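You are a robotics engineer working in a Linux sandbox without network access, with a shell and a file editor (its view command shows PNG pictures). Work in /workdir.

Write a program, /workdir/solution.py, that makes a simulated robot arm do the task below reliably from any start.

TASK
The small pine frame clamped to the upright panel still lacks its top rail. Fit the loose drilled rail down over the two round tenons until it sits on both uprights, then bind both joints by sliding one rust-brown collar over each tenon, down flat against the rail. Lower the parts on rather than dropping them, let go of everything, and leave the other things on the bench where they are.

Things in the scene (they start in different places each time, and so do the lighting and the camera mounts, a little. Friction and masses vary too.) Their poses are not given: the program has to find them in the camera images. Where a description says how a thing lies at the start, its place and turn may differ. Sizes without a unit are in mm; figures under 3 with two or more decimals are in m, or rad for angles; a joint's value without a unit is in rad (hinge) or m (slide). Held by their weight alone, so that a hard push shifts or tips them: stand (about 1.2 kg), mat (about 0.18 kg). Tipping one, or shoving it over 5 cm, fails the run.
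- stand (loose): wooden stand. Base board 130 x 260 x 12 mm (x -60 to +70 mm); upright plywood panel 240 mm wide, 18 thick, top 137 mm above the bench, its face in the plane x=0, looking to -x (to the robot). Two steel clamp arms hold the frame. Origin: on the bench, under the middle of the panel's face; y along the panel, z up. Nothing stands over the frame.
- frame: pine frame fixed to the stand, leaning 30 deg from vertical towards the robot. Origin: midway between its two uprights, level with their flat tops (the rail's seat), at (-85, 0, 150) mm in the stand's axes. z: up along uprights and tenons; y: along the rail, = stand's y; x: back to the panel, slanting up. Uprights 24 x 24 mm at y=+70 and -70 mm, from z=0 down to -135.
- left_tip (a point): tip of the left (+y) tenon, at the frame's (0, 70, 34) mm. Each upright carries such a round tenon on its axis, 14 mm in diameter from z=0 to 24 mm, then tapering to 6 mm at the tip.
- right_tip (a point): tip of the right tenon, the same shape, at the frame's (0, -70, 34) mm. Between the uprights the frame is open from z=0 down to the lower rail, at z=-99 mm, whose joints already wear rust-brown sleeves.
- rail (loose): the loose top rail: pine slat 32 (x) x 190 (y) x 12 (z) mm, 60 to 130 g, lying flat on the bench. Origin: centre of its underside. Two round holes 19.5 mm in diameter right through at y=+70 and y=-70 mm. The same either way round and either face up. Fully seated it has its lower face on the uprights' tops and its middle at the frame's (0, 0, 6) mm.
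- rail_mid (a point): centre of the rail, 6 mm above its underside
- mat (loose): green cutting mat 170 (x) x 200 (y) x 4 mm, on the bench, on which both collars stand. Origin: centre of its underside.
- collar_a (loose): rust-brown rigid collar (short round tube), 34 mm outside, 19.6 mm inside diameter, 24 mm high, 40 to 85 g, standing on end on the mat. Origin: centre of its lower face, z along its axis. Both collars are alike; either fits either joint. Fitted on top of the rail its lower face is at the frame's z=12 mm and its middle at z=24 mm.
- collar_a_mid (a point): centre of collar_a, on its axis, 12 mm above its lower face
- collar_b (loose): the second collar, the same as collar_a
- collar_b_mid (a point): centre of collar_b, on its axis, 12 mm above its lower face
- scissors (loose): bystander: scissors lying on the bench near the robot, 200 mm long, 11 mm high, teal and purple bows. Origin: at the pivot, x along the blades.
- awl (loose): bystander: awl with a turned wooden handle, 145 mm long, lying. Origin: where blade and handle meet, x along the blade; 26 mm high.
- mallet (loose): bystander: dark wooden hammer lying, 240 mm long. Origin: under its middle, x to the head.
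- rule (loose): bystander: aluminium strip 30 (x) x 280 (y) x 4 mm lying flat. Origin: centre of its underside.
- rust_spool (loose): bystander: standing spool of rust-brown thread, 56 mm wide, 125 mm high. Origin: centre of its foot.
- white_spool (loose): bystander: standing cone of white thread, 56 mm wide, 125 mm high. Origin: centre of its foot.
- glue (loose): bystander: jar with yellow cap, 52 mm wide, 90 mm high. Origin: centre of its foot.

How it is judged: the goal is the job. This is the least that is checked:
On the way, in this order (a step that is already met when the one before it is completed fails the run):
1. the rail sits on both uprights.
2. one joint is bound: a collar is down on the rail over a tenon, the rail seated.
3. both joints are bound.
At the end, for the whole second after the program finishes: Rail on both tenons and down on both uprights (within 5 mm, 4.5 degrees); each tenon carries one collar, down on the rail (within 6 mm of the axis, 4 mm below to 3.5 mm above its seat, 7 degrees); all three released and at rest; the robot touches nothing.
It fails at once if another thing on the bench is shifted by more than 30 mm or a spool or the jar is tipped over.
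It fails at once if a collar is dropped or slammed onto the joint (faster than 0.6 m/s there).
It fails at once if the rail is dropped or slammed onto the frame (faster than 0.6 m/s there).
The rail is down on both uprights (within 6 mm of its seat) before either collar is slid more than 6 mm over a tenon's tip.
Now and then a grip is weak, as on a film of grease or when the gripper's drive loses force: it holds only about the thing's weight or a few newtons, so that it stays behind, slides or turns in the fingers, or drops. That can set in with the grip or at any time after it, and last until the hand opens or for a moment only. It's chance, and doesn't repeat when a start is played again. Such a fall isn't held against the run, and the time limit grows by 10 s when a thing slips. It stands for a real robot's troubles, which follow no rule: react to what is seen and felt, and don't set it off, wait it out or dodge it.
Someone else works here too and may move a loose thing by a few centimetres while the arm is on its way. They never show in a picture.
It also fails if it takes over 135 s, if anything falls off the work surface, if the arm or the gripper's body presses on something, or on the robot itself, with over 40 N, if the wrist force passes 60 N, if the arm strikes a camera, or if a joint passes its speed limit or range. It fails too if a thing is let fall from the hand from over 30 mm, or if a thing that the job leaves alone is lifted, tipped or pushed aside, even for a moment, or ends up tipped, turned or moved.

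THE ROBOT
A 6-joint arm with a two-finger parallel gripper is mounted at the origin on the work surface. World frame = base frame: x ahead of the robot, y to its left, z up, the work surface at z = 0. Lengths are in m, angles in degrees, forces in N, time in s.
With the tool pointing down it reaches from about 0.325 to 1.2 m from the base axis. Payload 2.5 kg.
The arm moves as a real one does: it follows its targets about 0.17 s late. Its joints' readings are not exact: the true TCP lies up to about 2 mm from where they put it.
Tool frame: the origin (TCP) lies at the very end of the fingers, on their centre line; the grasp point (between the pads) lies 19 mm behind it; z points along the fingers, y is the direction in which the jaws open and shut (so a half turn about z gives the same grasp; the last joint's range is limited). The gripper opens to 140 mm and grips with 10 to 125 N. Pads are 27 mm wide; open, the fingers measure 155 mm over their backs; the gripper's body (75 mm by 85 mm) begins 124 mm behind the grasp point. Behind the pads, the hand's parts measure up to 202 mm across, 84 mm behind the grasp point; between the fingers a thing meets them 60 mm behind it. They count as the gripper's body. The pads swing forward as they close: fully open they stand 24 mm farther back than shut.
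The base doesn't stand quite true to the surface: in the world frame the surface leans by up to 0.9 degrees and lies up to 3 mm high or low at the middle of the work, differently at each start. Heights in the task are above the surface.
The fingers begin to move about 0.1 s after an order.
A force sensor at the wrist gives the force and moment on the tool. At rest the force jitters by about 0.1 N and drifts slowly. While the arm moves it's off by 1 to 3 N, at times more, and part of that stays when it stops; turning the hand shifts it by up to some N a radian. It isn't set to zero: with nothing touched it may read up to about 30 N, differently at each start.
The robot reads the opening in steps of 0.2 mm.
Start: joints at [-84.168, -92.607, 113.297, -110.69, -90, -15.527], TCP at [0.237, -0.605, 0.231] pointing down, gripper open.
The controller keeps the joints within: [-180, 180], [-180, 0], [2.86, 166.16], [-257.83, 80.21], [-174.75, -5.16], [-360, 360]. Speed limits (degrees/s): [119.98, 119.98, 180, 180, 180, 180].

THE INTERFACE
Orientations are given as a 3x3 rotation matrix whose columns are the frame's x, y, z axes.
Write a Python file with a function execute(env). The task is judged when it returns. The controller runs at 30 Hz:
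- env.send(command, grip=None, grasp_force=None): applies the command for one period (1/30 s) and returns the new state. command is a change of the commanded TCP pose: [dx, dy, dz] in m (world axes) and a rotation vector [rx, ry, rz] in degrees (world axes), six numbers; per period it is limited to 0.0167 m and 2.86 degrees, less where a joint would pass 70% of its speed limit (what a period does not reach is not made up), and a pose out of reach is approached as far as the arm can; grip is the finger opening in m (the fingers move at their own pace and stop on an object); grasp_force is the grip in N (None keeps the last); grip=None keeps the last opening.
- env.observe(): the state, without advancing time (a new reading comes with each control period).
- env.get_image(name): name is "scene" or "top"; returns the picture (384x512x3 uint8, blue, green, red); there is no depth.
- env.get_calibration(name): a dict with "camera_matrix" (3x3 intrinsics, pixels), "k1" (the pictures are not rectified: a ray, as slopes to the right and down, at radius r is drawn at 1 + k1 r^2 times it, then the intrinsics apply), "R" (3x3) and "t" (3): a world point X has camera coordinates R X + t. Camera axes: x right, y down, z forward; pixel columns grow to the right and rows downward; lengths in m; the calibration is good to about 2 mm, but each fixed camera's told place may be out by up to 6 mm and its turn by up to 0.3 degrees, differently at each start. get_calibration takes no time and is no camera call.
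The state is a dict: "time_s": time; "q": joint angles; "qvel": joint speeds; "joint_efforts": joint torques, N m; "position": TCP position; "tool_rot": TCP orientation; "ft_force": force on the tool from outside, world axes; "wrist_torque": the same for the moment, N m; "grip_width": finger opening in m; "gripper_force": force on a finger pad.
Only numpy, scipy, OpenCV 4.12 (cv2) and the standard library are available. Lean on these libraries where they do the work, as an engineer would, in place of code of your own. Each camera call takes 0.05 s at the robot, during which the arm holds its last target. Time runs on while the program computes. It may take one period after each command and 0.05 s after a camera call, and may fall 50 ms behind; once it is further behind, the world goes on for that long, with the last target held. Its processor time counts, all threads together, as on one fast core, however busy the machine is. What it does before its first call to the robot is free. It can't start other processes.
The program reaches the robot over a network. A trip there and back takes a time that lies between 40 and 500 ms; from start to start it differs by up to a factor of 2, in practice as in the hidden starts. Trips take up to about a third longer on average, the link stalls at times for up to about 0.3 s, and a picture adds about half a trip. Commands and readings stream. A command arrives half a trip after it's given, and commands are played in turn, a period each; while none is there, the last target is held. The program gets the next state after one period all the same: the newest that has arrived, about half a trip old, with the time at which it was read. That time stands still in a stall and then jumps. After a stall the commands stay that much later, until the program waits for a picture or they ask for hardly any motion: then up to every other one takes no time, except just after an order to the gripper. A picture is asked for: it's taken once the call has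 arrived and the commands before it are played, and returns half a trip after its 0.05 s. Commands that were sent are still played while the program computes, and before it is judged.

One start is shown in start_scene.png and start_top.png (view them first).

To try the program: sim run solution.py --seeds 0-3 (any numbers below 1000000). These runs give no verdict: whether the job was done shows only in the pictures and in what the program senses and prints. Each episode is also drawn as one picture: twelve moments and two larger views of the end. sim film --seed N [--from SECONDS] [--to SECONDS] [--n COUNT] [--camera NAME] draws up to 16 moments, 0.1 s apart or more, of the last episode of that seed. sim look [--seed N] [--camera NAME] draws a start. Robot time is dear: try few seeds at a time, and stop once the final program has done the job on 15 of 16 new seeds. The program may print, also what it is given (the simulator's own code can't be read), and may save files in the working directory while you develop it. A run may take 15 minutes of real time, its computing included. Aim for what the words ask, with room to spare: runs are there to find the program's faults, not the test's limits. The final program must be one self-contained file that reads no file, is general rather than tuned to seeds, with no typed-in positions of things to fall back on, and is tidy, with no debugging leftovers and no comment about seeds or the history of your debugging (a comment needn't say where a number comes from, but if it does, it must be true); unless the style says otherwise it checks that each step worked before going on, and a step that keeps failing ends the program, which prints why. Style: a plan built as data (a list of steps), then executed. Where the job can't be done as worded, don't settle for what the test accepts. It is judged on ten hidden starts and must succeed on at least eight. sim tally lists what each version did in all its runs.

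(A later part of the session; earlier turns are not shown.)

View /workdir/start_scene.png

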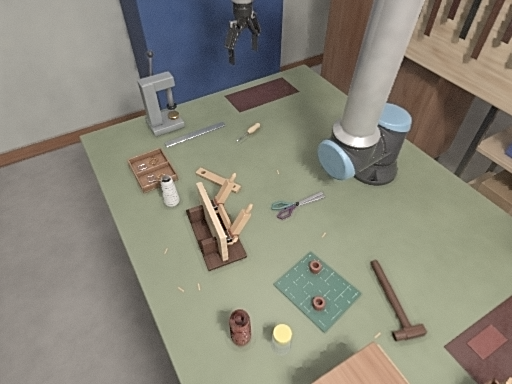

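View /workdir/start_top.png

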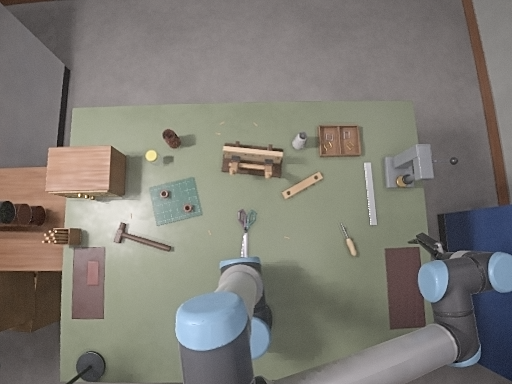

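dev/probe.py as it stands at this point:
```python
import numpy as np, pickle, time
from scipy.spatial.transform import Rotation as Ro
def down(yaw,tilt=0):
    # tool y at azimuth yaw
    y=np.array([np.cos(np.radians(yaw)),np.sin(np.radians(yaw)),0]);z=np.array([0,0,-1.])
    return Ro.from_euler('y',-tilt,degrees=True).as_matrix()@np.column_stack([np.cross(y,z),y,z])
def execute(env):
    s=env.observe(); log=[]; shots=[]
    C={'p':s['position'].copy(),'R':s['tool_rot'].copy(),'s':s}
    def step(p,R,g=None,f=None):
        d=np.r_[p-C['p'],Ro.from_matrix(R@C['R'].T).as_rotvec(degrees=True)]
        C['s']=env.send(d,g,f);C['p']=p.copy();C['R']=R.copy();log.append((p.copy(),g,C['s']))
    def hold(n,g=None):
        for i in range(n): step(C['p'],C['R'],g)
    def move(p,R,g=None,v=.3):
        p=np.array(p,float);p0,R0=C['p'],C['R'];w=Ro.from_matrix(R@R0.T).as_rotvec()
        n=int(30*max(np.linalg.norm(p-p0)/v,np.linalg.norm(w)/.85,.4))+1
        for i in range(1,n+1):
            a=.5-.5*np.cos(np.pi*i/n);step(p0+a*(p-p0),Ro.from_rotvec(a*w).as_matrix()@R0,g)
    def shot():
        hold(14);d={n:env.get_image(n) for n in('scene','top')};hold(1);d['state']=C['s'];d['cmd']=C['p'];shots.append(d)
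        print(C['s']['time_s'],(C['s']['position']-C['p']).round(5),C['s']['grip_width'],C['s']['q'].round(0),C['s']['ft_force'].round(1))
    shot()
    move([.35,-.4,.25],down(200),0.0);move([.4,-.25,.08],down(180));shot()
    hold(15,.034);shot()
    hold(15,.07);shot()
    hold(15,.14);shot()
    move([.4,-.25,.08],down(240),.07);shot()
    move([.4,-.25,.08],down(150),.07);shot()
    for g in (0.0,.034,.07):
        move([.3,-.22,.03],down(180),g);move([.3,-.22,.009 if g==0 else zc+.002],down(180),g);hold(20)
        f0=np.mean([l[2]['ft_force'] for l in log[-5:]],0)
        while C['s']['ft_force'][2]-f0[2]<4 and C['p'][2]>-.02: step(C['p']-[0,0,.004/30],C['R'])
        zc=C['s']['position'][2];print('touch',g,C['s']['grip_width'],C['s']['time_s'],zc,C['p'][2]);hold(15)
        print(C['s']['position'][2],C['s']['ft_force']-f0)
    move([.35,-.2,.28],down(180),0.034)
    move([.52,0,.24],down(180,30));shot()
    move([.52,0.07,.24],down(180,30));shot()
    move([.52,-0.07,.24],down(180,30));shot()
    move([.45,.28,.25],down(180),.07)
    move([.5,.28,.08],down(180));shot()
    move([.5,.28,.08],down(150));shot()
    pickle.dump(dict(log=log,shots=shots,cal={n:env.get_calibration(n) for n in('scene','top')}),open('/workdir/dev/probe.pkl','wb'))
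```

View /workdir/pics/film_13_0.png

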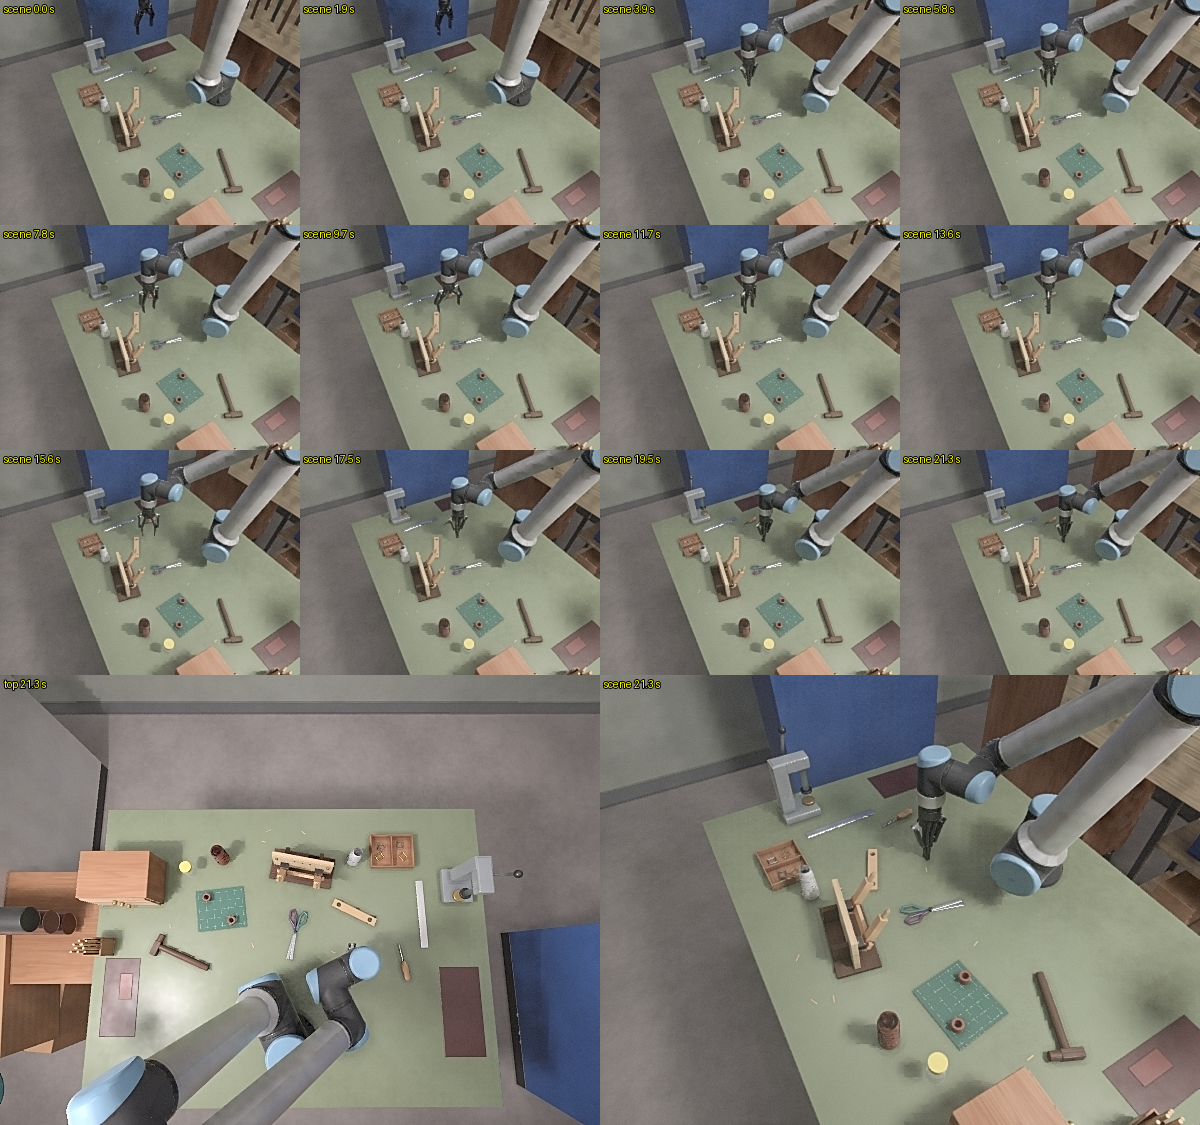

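```bash
cd /workdir; python3 - <<'E'
s=open('dev/probe.py').read()
i=s.index("    shot()\n    move([.35,-.4")
s=s[:i]+'''    def save(): pickle.dump(dict(log=log,shots=shots,cal={n:env.get_calibration(n) for n in('scene','top')}),open('/workdir/dev/probe.pkl','wb'))
    shot()
    move([.35,-.4,.25],down(180),0.0);move([.42,-.25,.08],down(180));shot()
    hold(15,.07);shot()
    hold(15,.14);shot()
    move([.42,-.25,.08],down(140),.07);shot()
    hold(15,.0);shot()
    move([.55,-.25,.14],down(180,40),0);shot()
    move([.55,-.25,.14],down(90,40),0);shot()
    hold(15,.07);shot()
    move([.45,-.2,.28],down(180,30),0.034)
    move([.52,0,.25],down(180,30));shot()
    move([.52,0.07,.25],down(180,30));shot()
    move([.52,-0.07,.25],down(180,30));shot()
    move([.45,.28,.25],down(180),.07)
    move([.5,.28,.08],down(180));shot()
    move([.5,.28,.08],down(140));shot()
    hold(15,.034);shot()
    hold(15,.0);shot()
    move([.55,.28,.12],down(90,40),0);shot()
    move([.55,.28,.12],down(180,40),0);shot()
    move([.45,.2,.3],down(180));move([.4,-.2,.3],down(180));save()
    zc=0
    for g,dz in ((0.0,.002),(.034,.0005),(.06,-.001)):
        move([.3,-.22,.03],down(180),g);move([.3,-.22,zc+dz],down(180),g);hold(20)
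        f0=np.mean([l[2]['ft_force'] for l in log[-5:]],0)
        while C['s']['ft_force'][2]-f0[2]<2 and C['p'][2]>-.02: step(C['p']-[0,0,.001/30],C['R'])
        zc=C['s']['position'][2];print('touch',g,C['s']['grip_width'],C['s']['time_s'],zc,C['p'][2]);hold(12)
        print(C['s']['position'][2],C['s']['ft_force']-f0);move(C['p']+[0,0,.01],C['R']);save()
'''
open('dev/probe.py','w').write(s)
E
sim run dev/probe.py --seeds 0
```

```text
seed 0: stopped at 48.95 s: the force at the wrist passed 60 N (48.95 s)
  peaks (forces smoothed over 0.04 s; joint_speed as a share of its limit): {'wrist_N': 102.69, 'joint_speed': 0.65}
  printed:
    1.3583 [ 3.e-05 -2.e-05  4.e-05] 0.13991900000000002 [ -84.  -93.  113. -111.  -90.  -16.] [  3.9   7.5 -12.7]
    4.5083 [ 1.e-05 -2.e-05  2.e-05] 0.0 [ -52. -101.  138. -127.  -90.   38.] [  4.5   7.2 -12.8]
    6.575 [ 1.e-05 -2.e-05  1.e-05] 0.070074 [ -52. -101.  138. -127.  -90.   38.] [  4.5   7.3 -12.8]
    8.6667 [ 2.e-05 -1.e-05  1.e-05] 0.13991900000000002 [ -52. -101.  138. -127.  -90.   38.] [  4.6   7.2 -12.8]
    10.9333 [3.e-05 0.e+00 2.e-05] 0.070074 [ -52. -101.  138. -127.  -90.   78.] [  5.5   6.1 -12.7]
    12.9 [-0.e+00 -2.e-05  2.e-05] 0.0 [ -52. -101.  138. -127.  -90.   78.] [  5.5   6.3 -12.6]
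    15.5167 [ 1.e-05 -1.e-05 -0.e+00] 0.0 [ -64. -105.  149. -155.  -55.   33.] [  4.3   7.2 -12. ]
    18.9583 [ 1.e-05 -2.e-05  1.e-05] 0.0 [ -64. -105.  149. -155.  -55.  123.] [  5.    4.5 -11.4]
    21.0083 [ 2.e-05 -4.e-05  3.e-05] 0.070074 [ -64. -105.  149. -155.  -55.  123.] [  5.    4.5 -11.5]
    25.1917 [ 3.e-05 -1.e-05  3.e-05] 0.033892 [ -31. -126.  143. -133.  -75.   63.] [  4.4   7.4 -12. ]
    27.3 [ 3.e-05 -3.e-05  4.e-05] 0.033892 [ -18. -124.  143. -137.  -81.   74.] [  4.5   7.2 -12.2]
    29.3 [ 2.e-05 -4.e-05  4.e-05] 0.033892 [ -42. -126.  142. -130.  -71.   52.] [  4.7   7.5 -12.2]
    32.5833 [-2.e-05 -4.e-05 -1.e-05] 0.070074 [  12.  -92.  130. -128.  -90.  102.] [  4.7   7.5 -12.6]
    35.0 [ 4.e-05 -3.e-05  1.e-05] 0.070074 [  12.  -92.  130. -128.  -90.  142.] [  5.5   6.2 -12.7]
    36.95 [ 2.e-05 -2.e-05  1.e-05] 0.033892 [  12.  -92.  130. -128.  -90.  142.] [  5.6   6.3 -12.5]
    38.9417 [ 1.e-05 -1.e-05 -1.e-05] 0.0 [  12.  -92.  130. -128.  -90.  142.] [  5.6   6.3 -12.7]
    41.6917 [ 1.e-05 -3.e-05  1.e-05] 0.0 [  17.  -93.  148. -185. -101.  193.] [  4.8   4.6 -11.4]
    45.05 [ 1.e-05 -3.e-05  1.e-05] 0.0 [  17.  -93.  148. -185. -101.  103.] [  4.4   7.3 -12. ]
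seed 0 drawn, picture: /workdir/pics/film_14_0.png
1 run
```

```bash
cd /workdir; ls -la dev; sim film --seed 0 --from 45 --to 49 --n 12
```

View /workdir/pics/film_14_0.png

```text
total 30200
drwxr-xr-x 3 agent agent     4096 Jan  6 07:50 .
drwxr-xr-x 4 agent agent     4096 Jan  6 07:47 ..
-rw-r--r-- 1 agent agent   943940 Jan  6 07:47 a.png
-rw-r--r-- 1 agent agent   628551 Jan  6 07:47 b.png
-rw-r--r-- 1 agent agent      383 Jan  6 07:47 cap.py
drwxr-xr-x 2 agent agent     4096 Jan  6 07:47 data
-rw-r--r-- 1 agent agent  3894621 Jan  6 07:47 m_scene.png
-rw-r--r-- 1 agent agent  3661772 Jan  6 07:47 m_top.png
-rw-r--r-- 1 agent agent 21768957 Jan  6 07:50 probe.pkl
-rw-r--r-- 1 agent agent     2787 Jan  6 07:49 probe.py
picture: /workdir/pics/part_0_0.png
```

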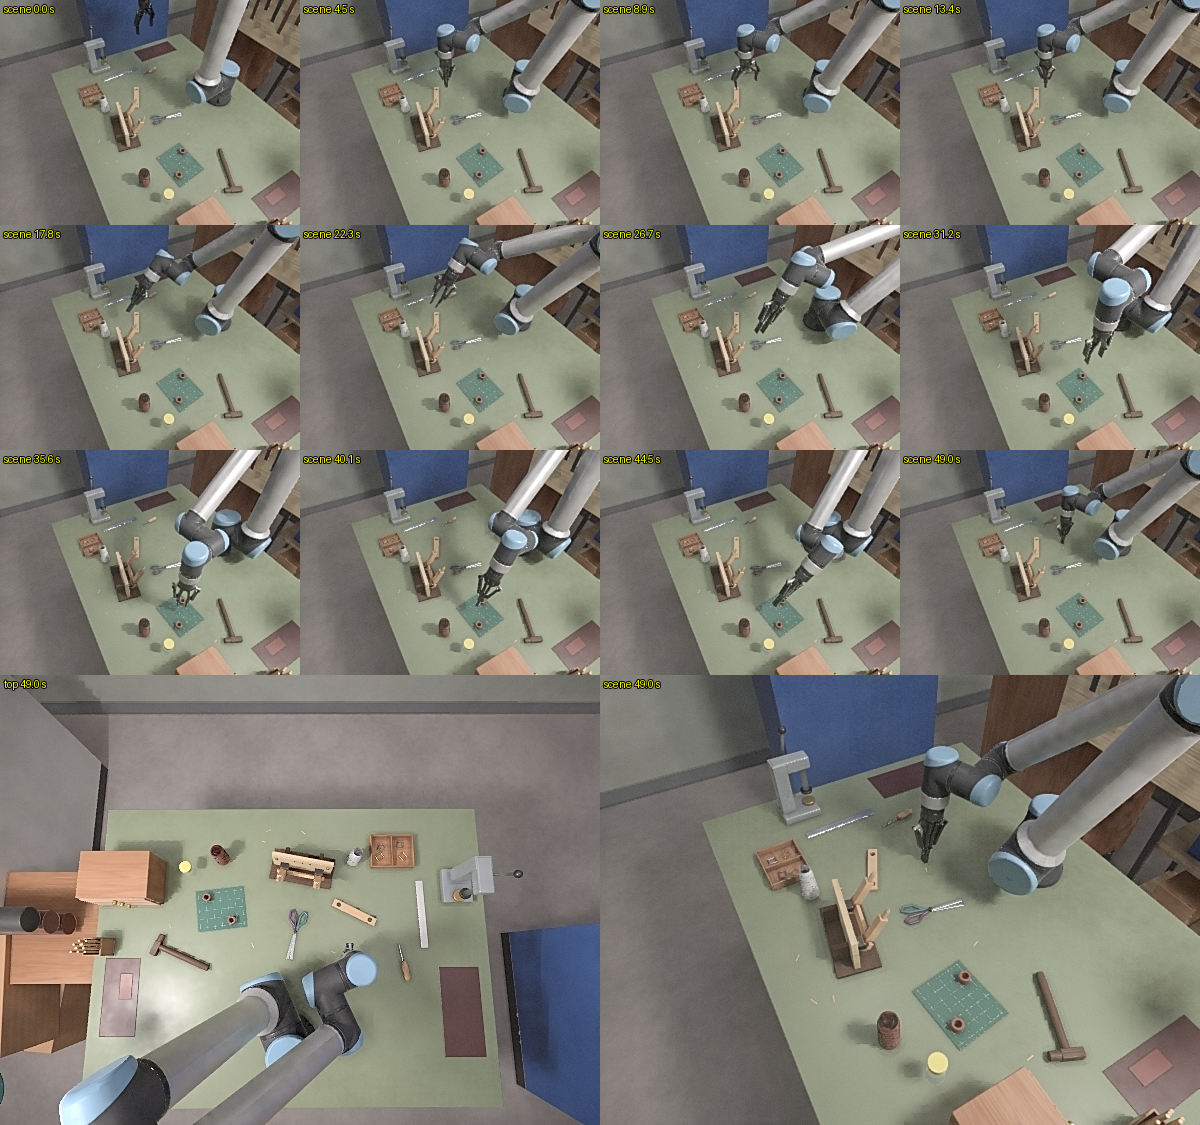

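```bash
cd /workdir; cat > dev/v1.py <<'E'
import pickle,numpy as np,cv2
d=pickle.load(open('dev/probe.pkl','rb'))
for p,g,s in d['log'][-110::4]: print(round(s['time_s'],2),p.round(4),s['position'].round(4),s['qvel'].round(0),s['ft_force'].round(1))
def proj(c,X):
    Y=X@c['R'].T+c['t'];u=Y[...,:2]/Y[...,2:];u=u*(1+c['k1']*(u**2).sum(-1,keepdims=True));K=c['camera_matrix'];return u*K[0,0]+K[:2,2]
for n in('scene','top'):
    T=[]
    for s in d['shots'][1:]:
        st=s['state'];u=proj(d['cal'][n],st['position']);c=proj(d['cal'][n],st['position']-.04*st['tool_rot'][:,2]).round().astype(int)
        im=cv2.getRectSubPix(s[n],(75,75),(float(c[0]),float(c[1])));im=cv2.resize(im,None,fx=4,fy=4,interpolation=cv2.INTER_CUBIC)
        cv2.circle(im,tuple(((u-c+37+.5)*4-.5).round().astype(int)),2,(0,0,255),-1);T.append(im)
    T+=[T[0]*0]*(20-len(T))
    cv2.imwrite('dev/h_%s.png'%n,np.vstack([np.hstack(T[i:i+5]) for i in range(0,20,5)]))
E
python3 dev/v1.py
```

View /workdir/dev/h_scene.png

View /workdir/dev/h_top.png

```text
42.63 [0.55 0.28 0.12] [0.55 0.28 0.12] [ -0.  -0.  -0.  -0.  -0. -49.] [  5.5   4.3 -11. ]
42.77 [0.55 0.28 0.12] [0.55 0.28 0.12] [  0.   0.  -0.   0.   0. -60.] [  5.4   5.  -11.7]
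42.88 [0.55 0.28 0.12] [0.55 0.28 0.12] [ -0.  -0.   0.  -0.  -0. -68.] [  5.2   6.  -11.8]
42.97 [0.55 0.28 0.12] [0.55 0.28 0.12] [  0.   0.  -0.  -0.  -0. -71.] [  5.1   6.5 -11.4]
43.16 [0.55 0.28 0.12] [0.55 0.28 0.12] [  0.   0.   0.  -0.  -0. -74.] [  5.5   7.  -12. ]
43.26 [0.55 0.28 0.12] [0.55 0.28 0.12] [ -0.  -0.   0.  -0.  -0. -73.] [  5.2   6.1 -11.1]
43.4 [0.55 0.28 0.12] [0.55 0.28 0.12] [  0.   0.   0.  -0.   0. -67.] [  5.3   6.6 -11.8]
43.53 [0.55 0.28 0.12] [0.55   0.28   0.1201] [  0.   0.   0.  -0.  -0. -58.] [  4.5   7.  -11.4]
43.69 [0.55 0.28 0.12] [0.55 0.28 0.12] [  0.   0.   0.  -0.   0. -44.] [  5.1   6.9 -11.5]
43.83 [0.55 0.28 0.12] [0.55 0.28 0.12] [  0.  -0.  -0.   0.  -0. -30.] [  4.8   7.4 -11.6]
43.88 [0.55 0.28 0.12] [0.55 0.28 0.12] [  0.   0.  -0.   0.  -0. -24.] [  4.9   6.9 -11.7]
45.08 [0.5496 0.2797 0.1207] [0.55 0.28 0.12] [-0. -0. -0. -0. -0. -0.] [  4.4   7.3 -12. ]
45.24 [0.5405 0.2724 0.1372] [0.55 0.28 0.12] [-0.  0. -0.  0.  0.  0.] [  4.4   7.2 -12. ]
45.35 [0.5213 0.257  0.1717] [0.55 0.28 0.12] [ 0.  0. -0. -0.  0. -0.] [  4.3   7.3 -12. ]
45.46 [0.4969 0.2375 0.2157] [0.55   0.2799 0.1201] [-0. -1. -0.  2.  0. -0.] [  4.3   7.3 -12.2]
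45.56 [0.4732 0.2186 0.2582] [0.5487 0.2789 0.1216] [ -4. -16.  -4.  31.   5.  -1.] [  3.7   6.9 -13.9]
45.75 [0.4562 0.2049 0.2889] [0.5383 0.2698 0.1414] [-15. -45. -22. 103.  17.  -7.] [  3.8   8.9 -13.6]
45.92 [0.45 0.2  0.3 ] [0.5224 0.2556 0.1745] [-14. -28. -25.  90.  14.  -9.] [  3.1   7.7 -12.8]
46.04 [0.4488 0.1907 0.3   ] [0.5094 0.2448 0.1971] [-19. -22. -39. 112.  15. -14.] [  5.4   7.2 -14.3]
46.16 [0.4454 0.1636 0.3   ] [0.4938 0.2314 0.2266] [-19. -11. -44. 111.  13. -16.] [  5.1   7.8 -11.8]
46.33 [0.4402 0.1212 0.3   ] [0.4735 0.2157 0.2634] [-10.  -0. -25.  56.   5.  -9.] [  5.1   7.3 -12.5]
46.46 [0.4335 0.0676 0.3   ] [0.4659 0.2091 0.2753] [-8. -2. -5. 17.  2. -8.] [  5.7   9.2 -12.6]
46.52 [0.426  0.0077 0.3   ] [0.464  0.2048 0.2769] [-12.  -5.  -0.  11.   2. -12.] [  5.1   9.5 -12.7]
46.66 [ 0.4184 -0.053   0.3   ] [0.4603 0.1837 0.2782] [-28. -12.   6.   7.   2. -28.] [  4.6  10.  -12.2]
46.77 [ 0.4114 -0.1087  0.3   ] [0.4569 0.1559 0.2784] [-41. -16.   9.   8.   3. -41.] [  3.4   9.8 -11.1]
46.97 [ 0.4057 -0.1543  0.3   ] [0.4486 0.083  0.2788] [-61. -16.   8.  10.   5. -61.] [  5.1   9.5 -13.1]
47.1 [ 0.4018 -0.1855  0.3   ] [0.4418 0.0251 0.2787] [-66. -11.   4.   8.   5. -66.] [  4.   8. -11.]
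47.24 [ 0.4001 -0.1994  0.3   ] [ 0.4341 -0.0378  0.2785] [-62.  -2.   0.   4.   4. -62.] [  5.7   6.5 -14.2]
```

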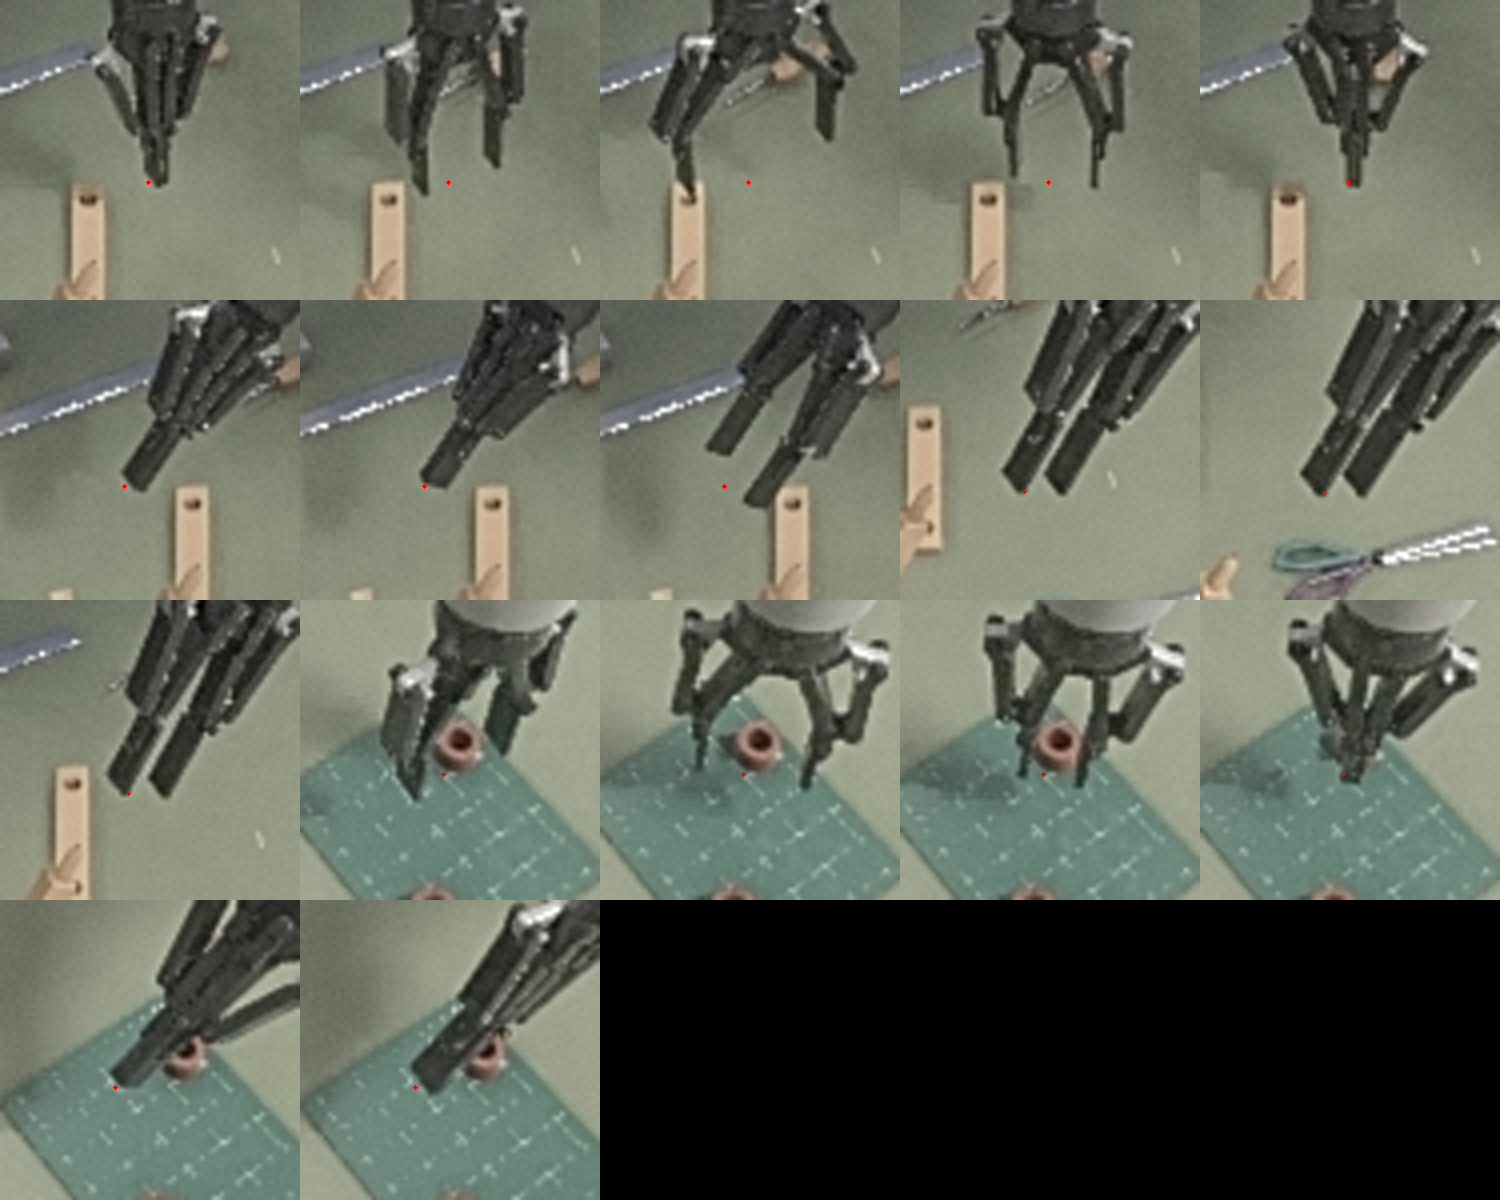

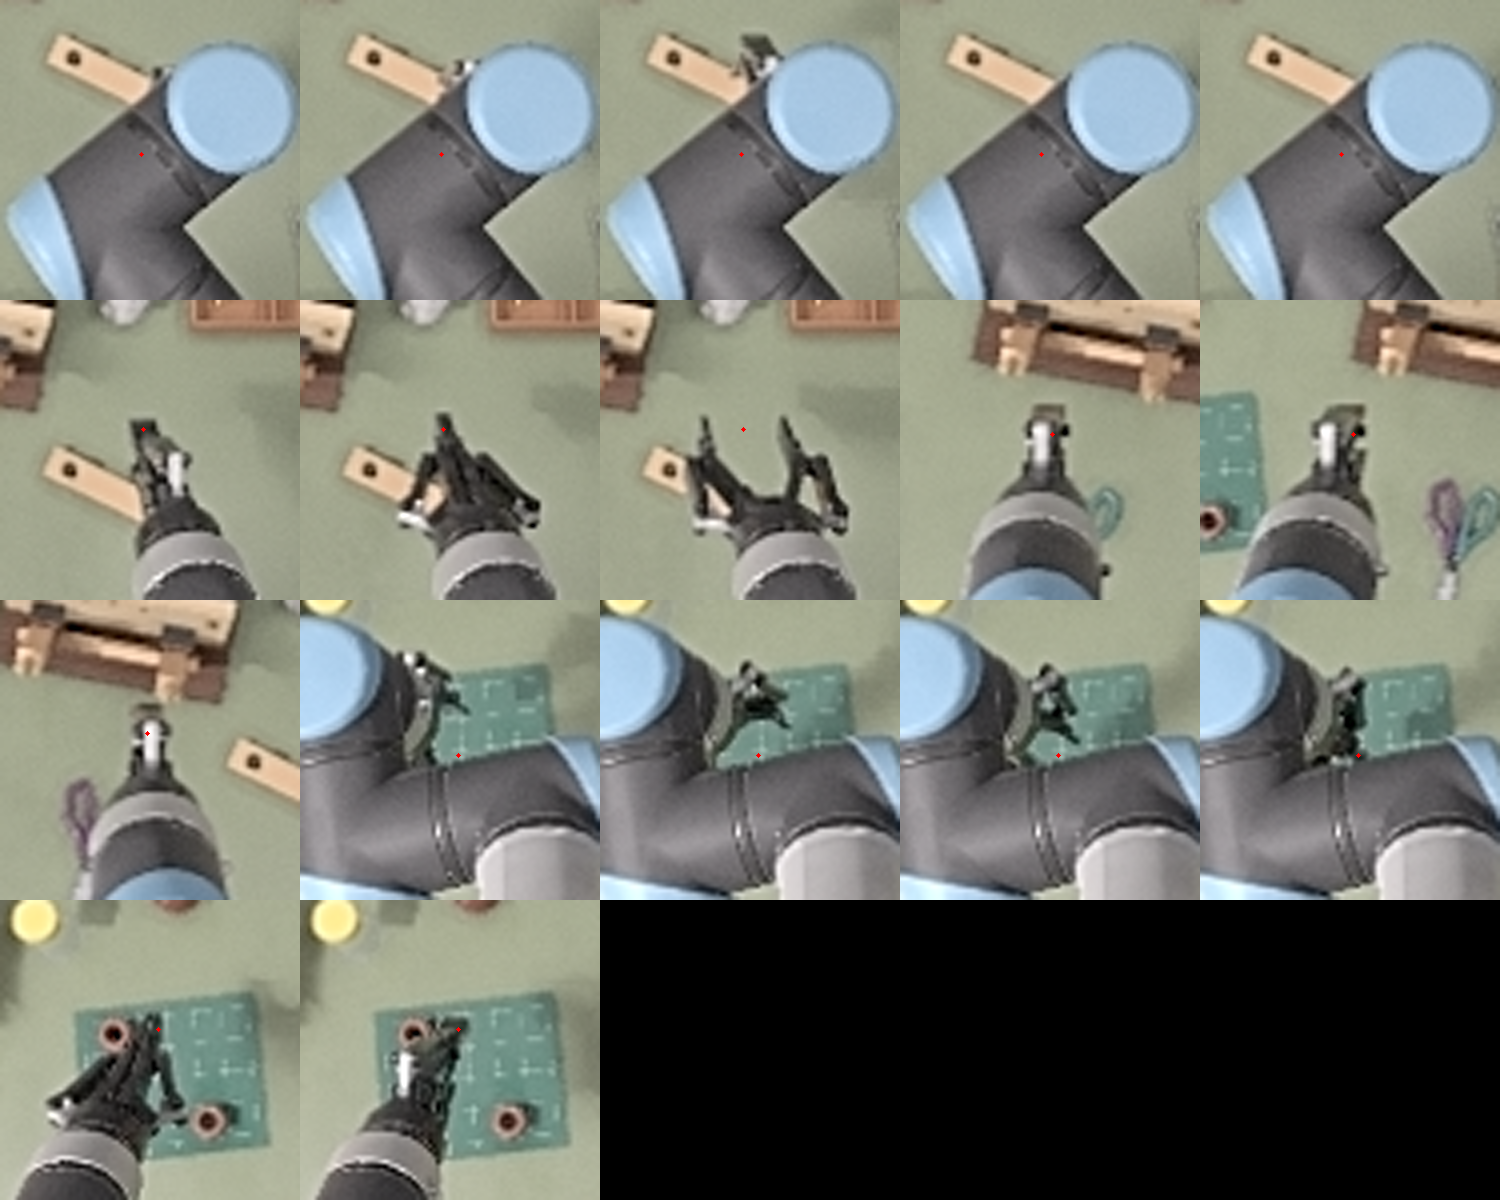

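```bash
cd /workdir; cat > dev/v2.py <<'E'
import pickle,numpy as np,cv2,glob
np.set_printoptions(linewidth=200)
D=[pickle.load(open(f,'rb')) for f in sorted(glob.glob('dev/data/cap*'))]
im=D[0]['top'][0]
y=cv2.cvtColor(im,cv2.COLOR_BGR2YCrCb)
for c in range(3): print(y[186:206,308:312,c].T)
T=[]
for d in [D[i] for i in (0,4,7,8,9,10)]:
    row=[]
    for n,sl in (('top',np.s_[115:245,115:375]),('scene',np.s_[120:350,130:390])):
        I=d[n][0][sl].astype(np.float32);b,g,r=cv2.split(I)
        w=(r-g)/(r+g+20)
        row.append(np.hstack([I,np.dstack([np.clip(128+w*700,0,255)]*3)]))
    T.append(np.vstack(row))
M=np.vstack([np.hstack(T[i:i+2]) for i in (0,2,4)]).astype(np.uint8)
cv2.imwrite('dev/a.png',cv2.resize(M,None,fx=1.7,fy=1.7,interpolation=cv2.INTER_CUBIC))
T=[]
for d in [D[i] for i in (0,1,7,8)]:
    c=d['scene_cal']
    T.append(np.vstack([cv2.resize(d['scene'][0][170:290,165:275],None,fx=4,fy=4,interpolation=cv2.INTER_CUBIC),cv2.resize(d['top'][0][125:205,195:305],None,fx=4,fy=4,interpolation=cv2.INTER_CUBIC)]))
cv2.imwrite('dev/b.png',np.hstack(T))
E
python3 dev/v2.py
```

View /workdir/dev/a.png

View /workdir/dev/b.png

```text
[[149 145 138 137 119 156 177 176 172 173 174 179 142 114 114 127 137 138 137 140]
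 [146 145 138 137 117 156 176 173 173 172 176 182 144 113 115 128 134 140 137 138]
 [148 143 138 136 119 159 178 177 173 170 172 177 145 114 114 127 136 138 140 139]
 [146 145 139 134 114 159 174 176 172 172 171 178 144 117 118 128 138 140 139 140]]
[[128 128 129 132 134 139 143 145 147 147 145 143 139 135 132 129 128 127 127 127]
 [128 128 129 132 134 139 143 145 147 146 145 142 139 135 132 129 129 128 127 127]
 [128 128 129 131 135 139 142 145 147 147 145 143 139 135 132 129 128 128 127 127]
 [128 128 129 132 134 139 142 145 147 147 145 142 139 135 131 129 128 128 127 127]]
[[118 117 117 116 114 112 110 108 108 108 108 111 112 116 117 118 118 118 118 118]
 [118 117 117 116 114 112 110 108 108 107 108 110 113 115 117 118 119 119 118 118]
 [118 117 117 116 114 112 109 108 108 108 109 111 113 116 117 118 118 118 118 118]
 [118 117 117 116 114 112 109 108 108 108 109 111 113 116 117 118 119 119 118 118]]
```

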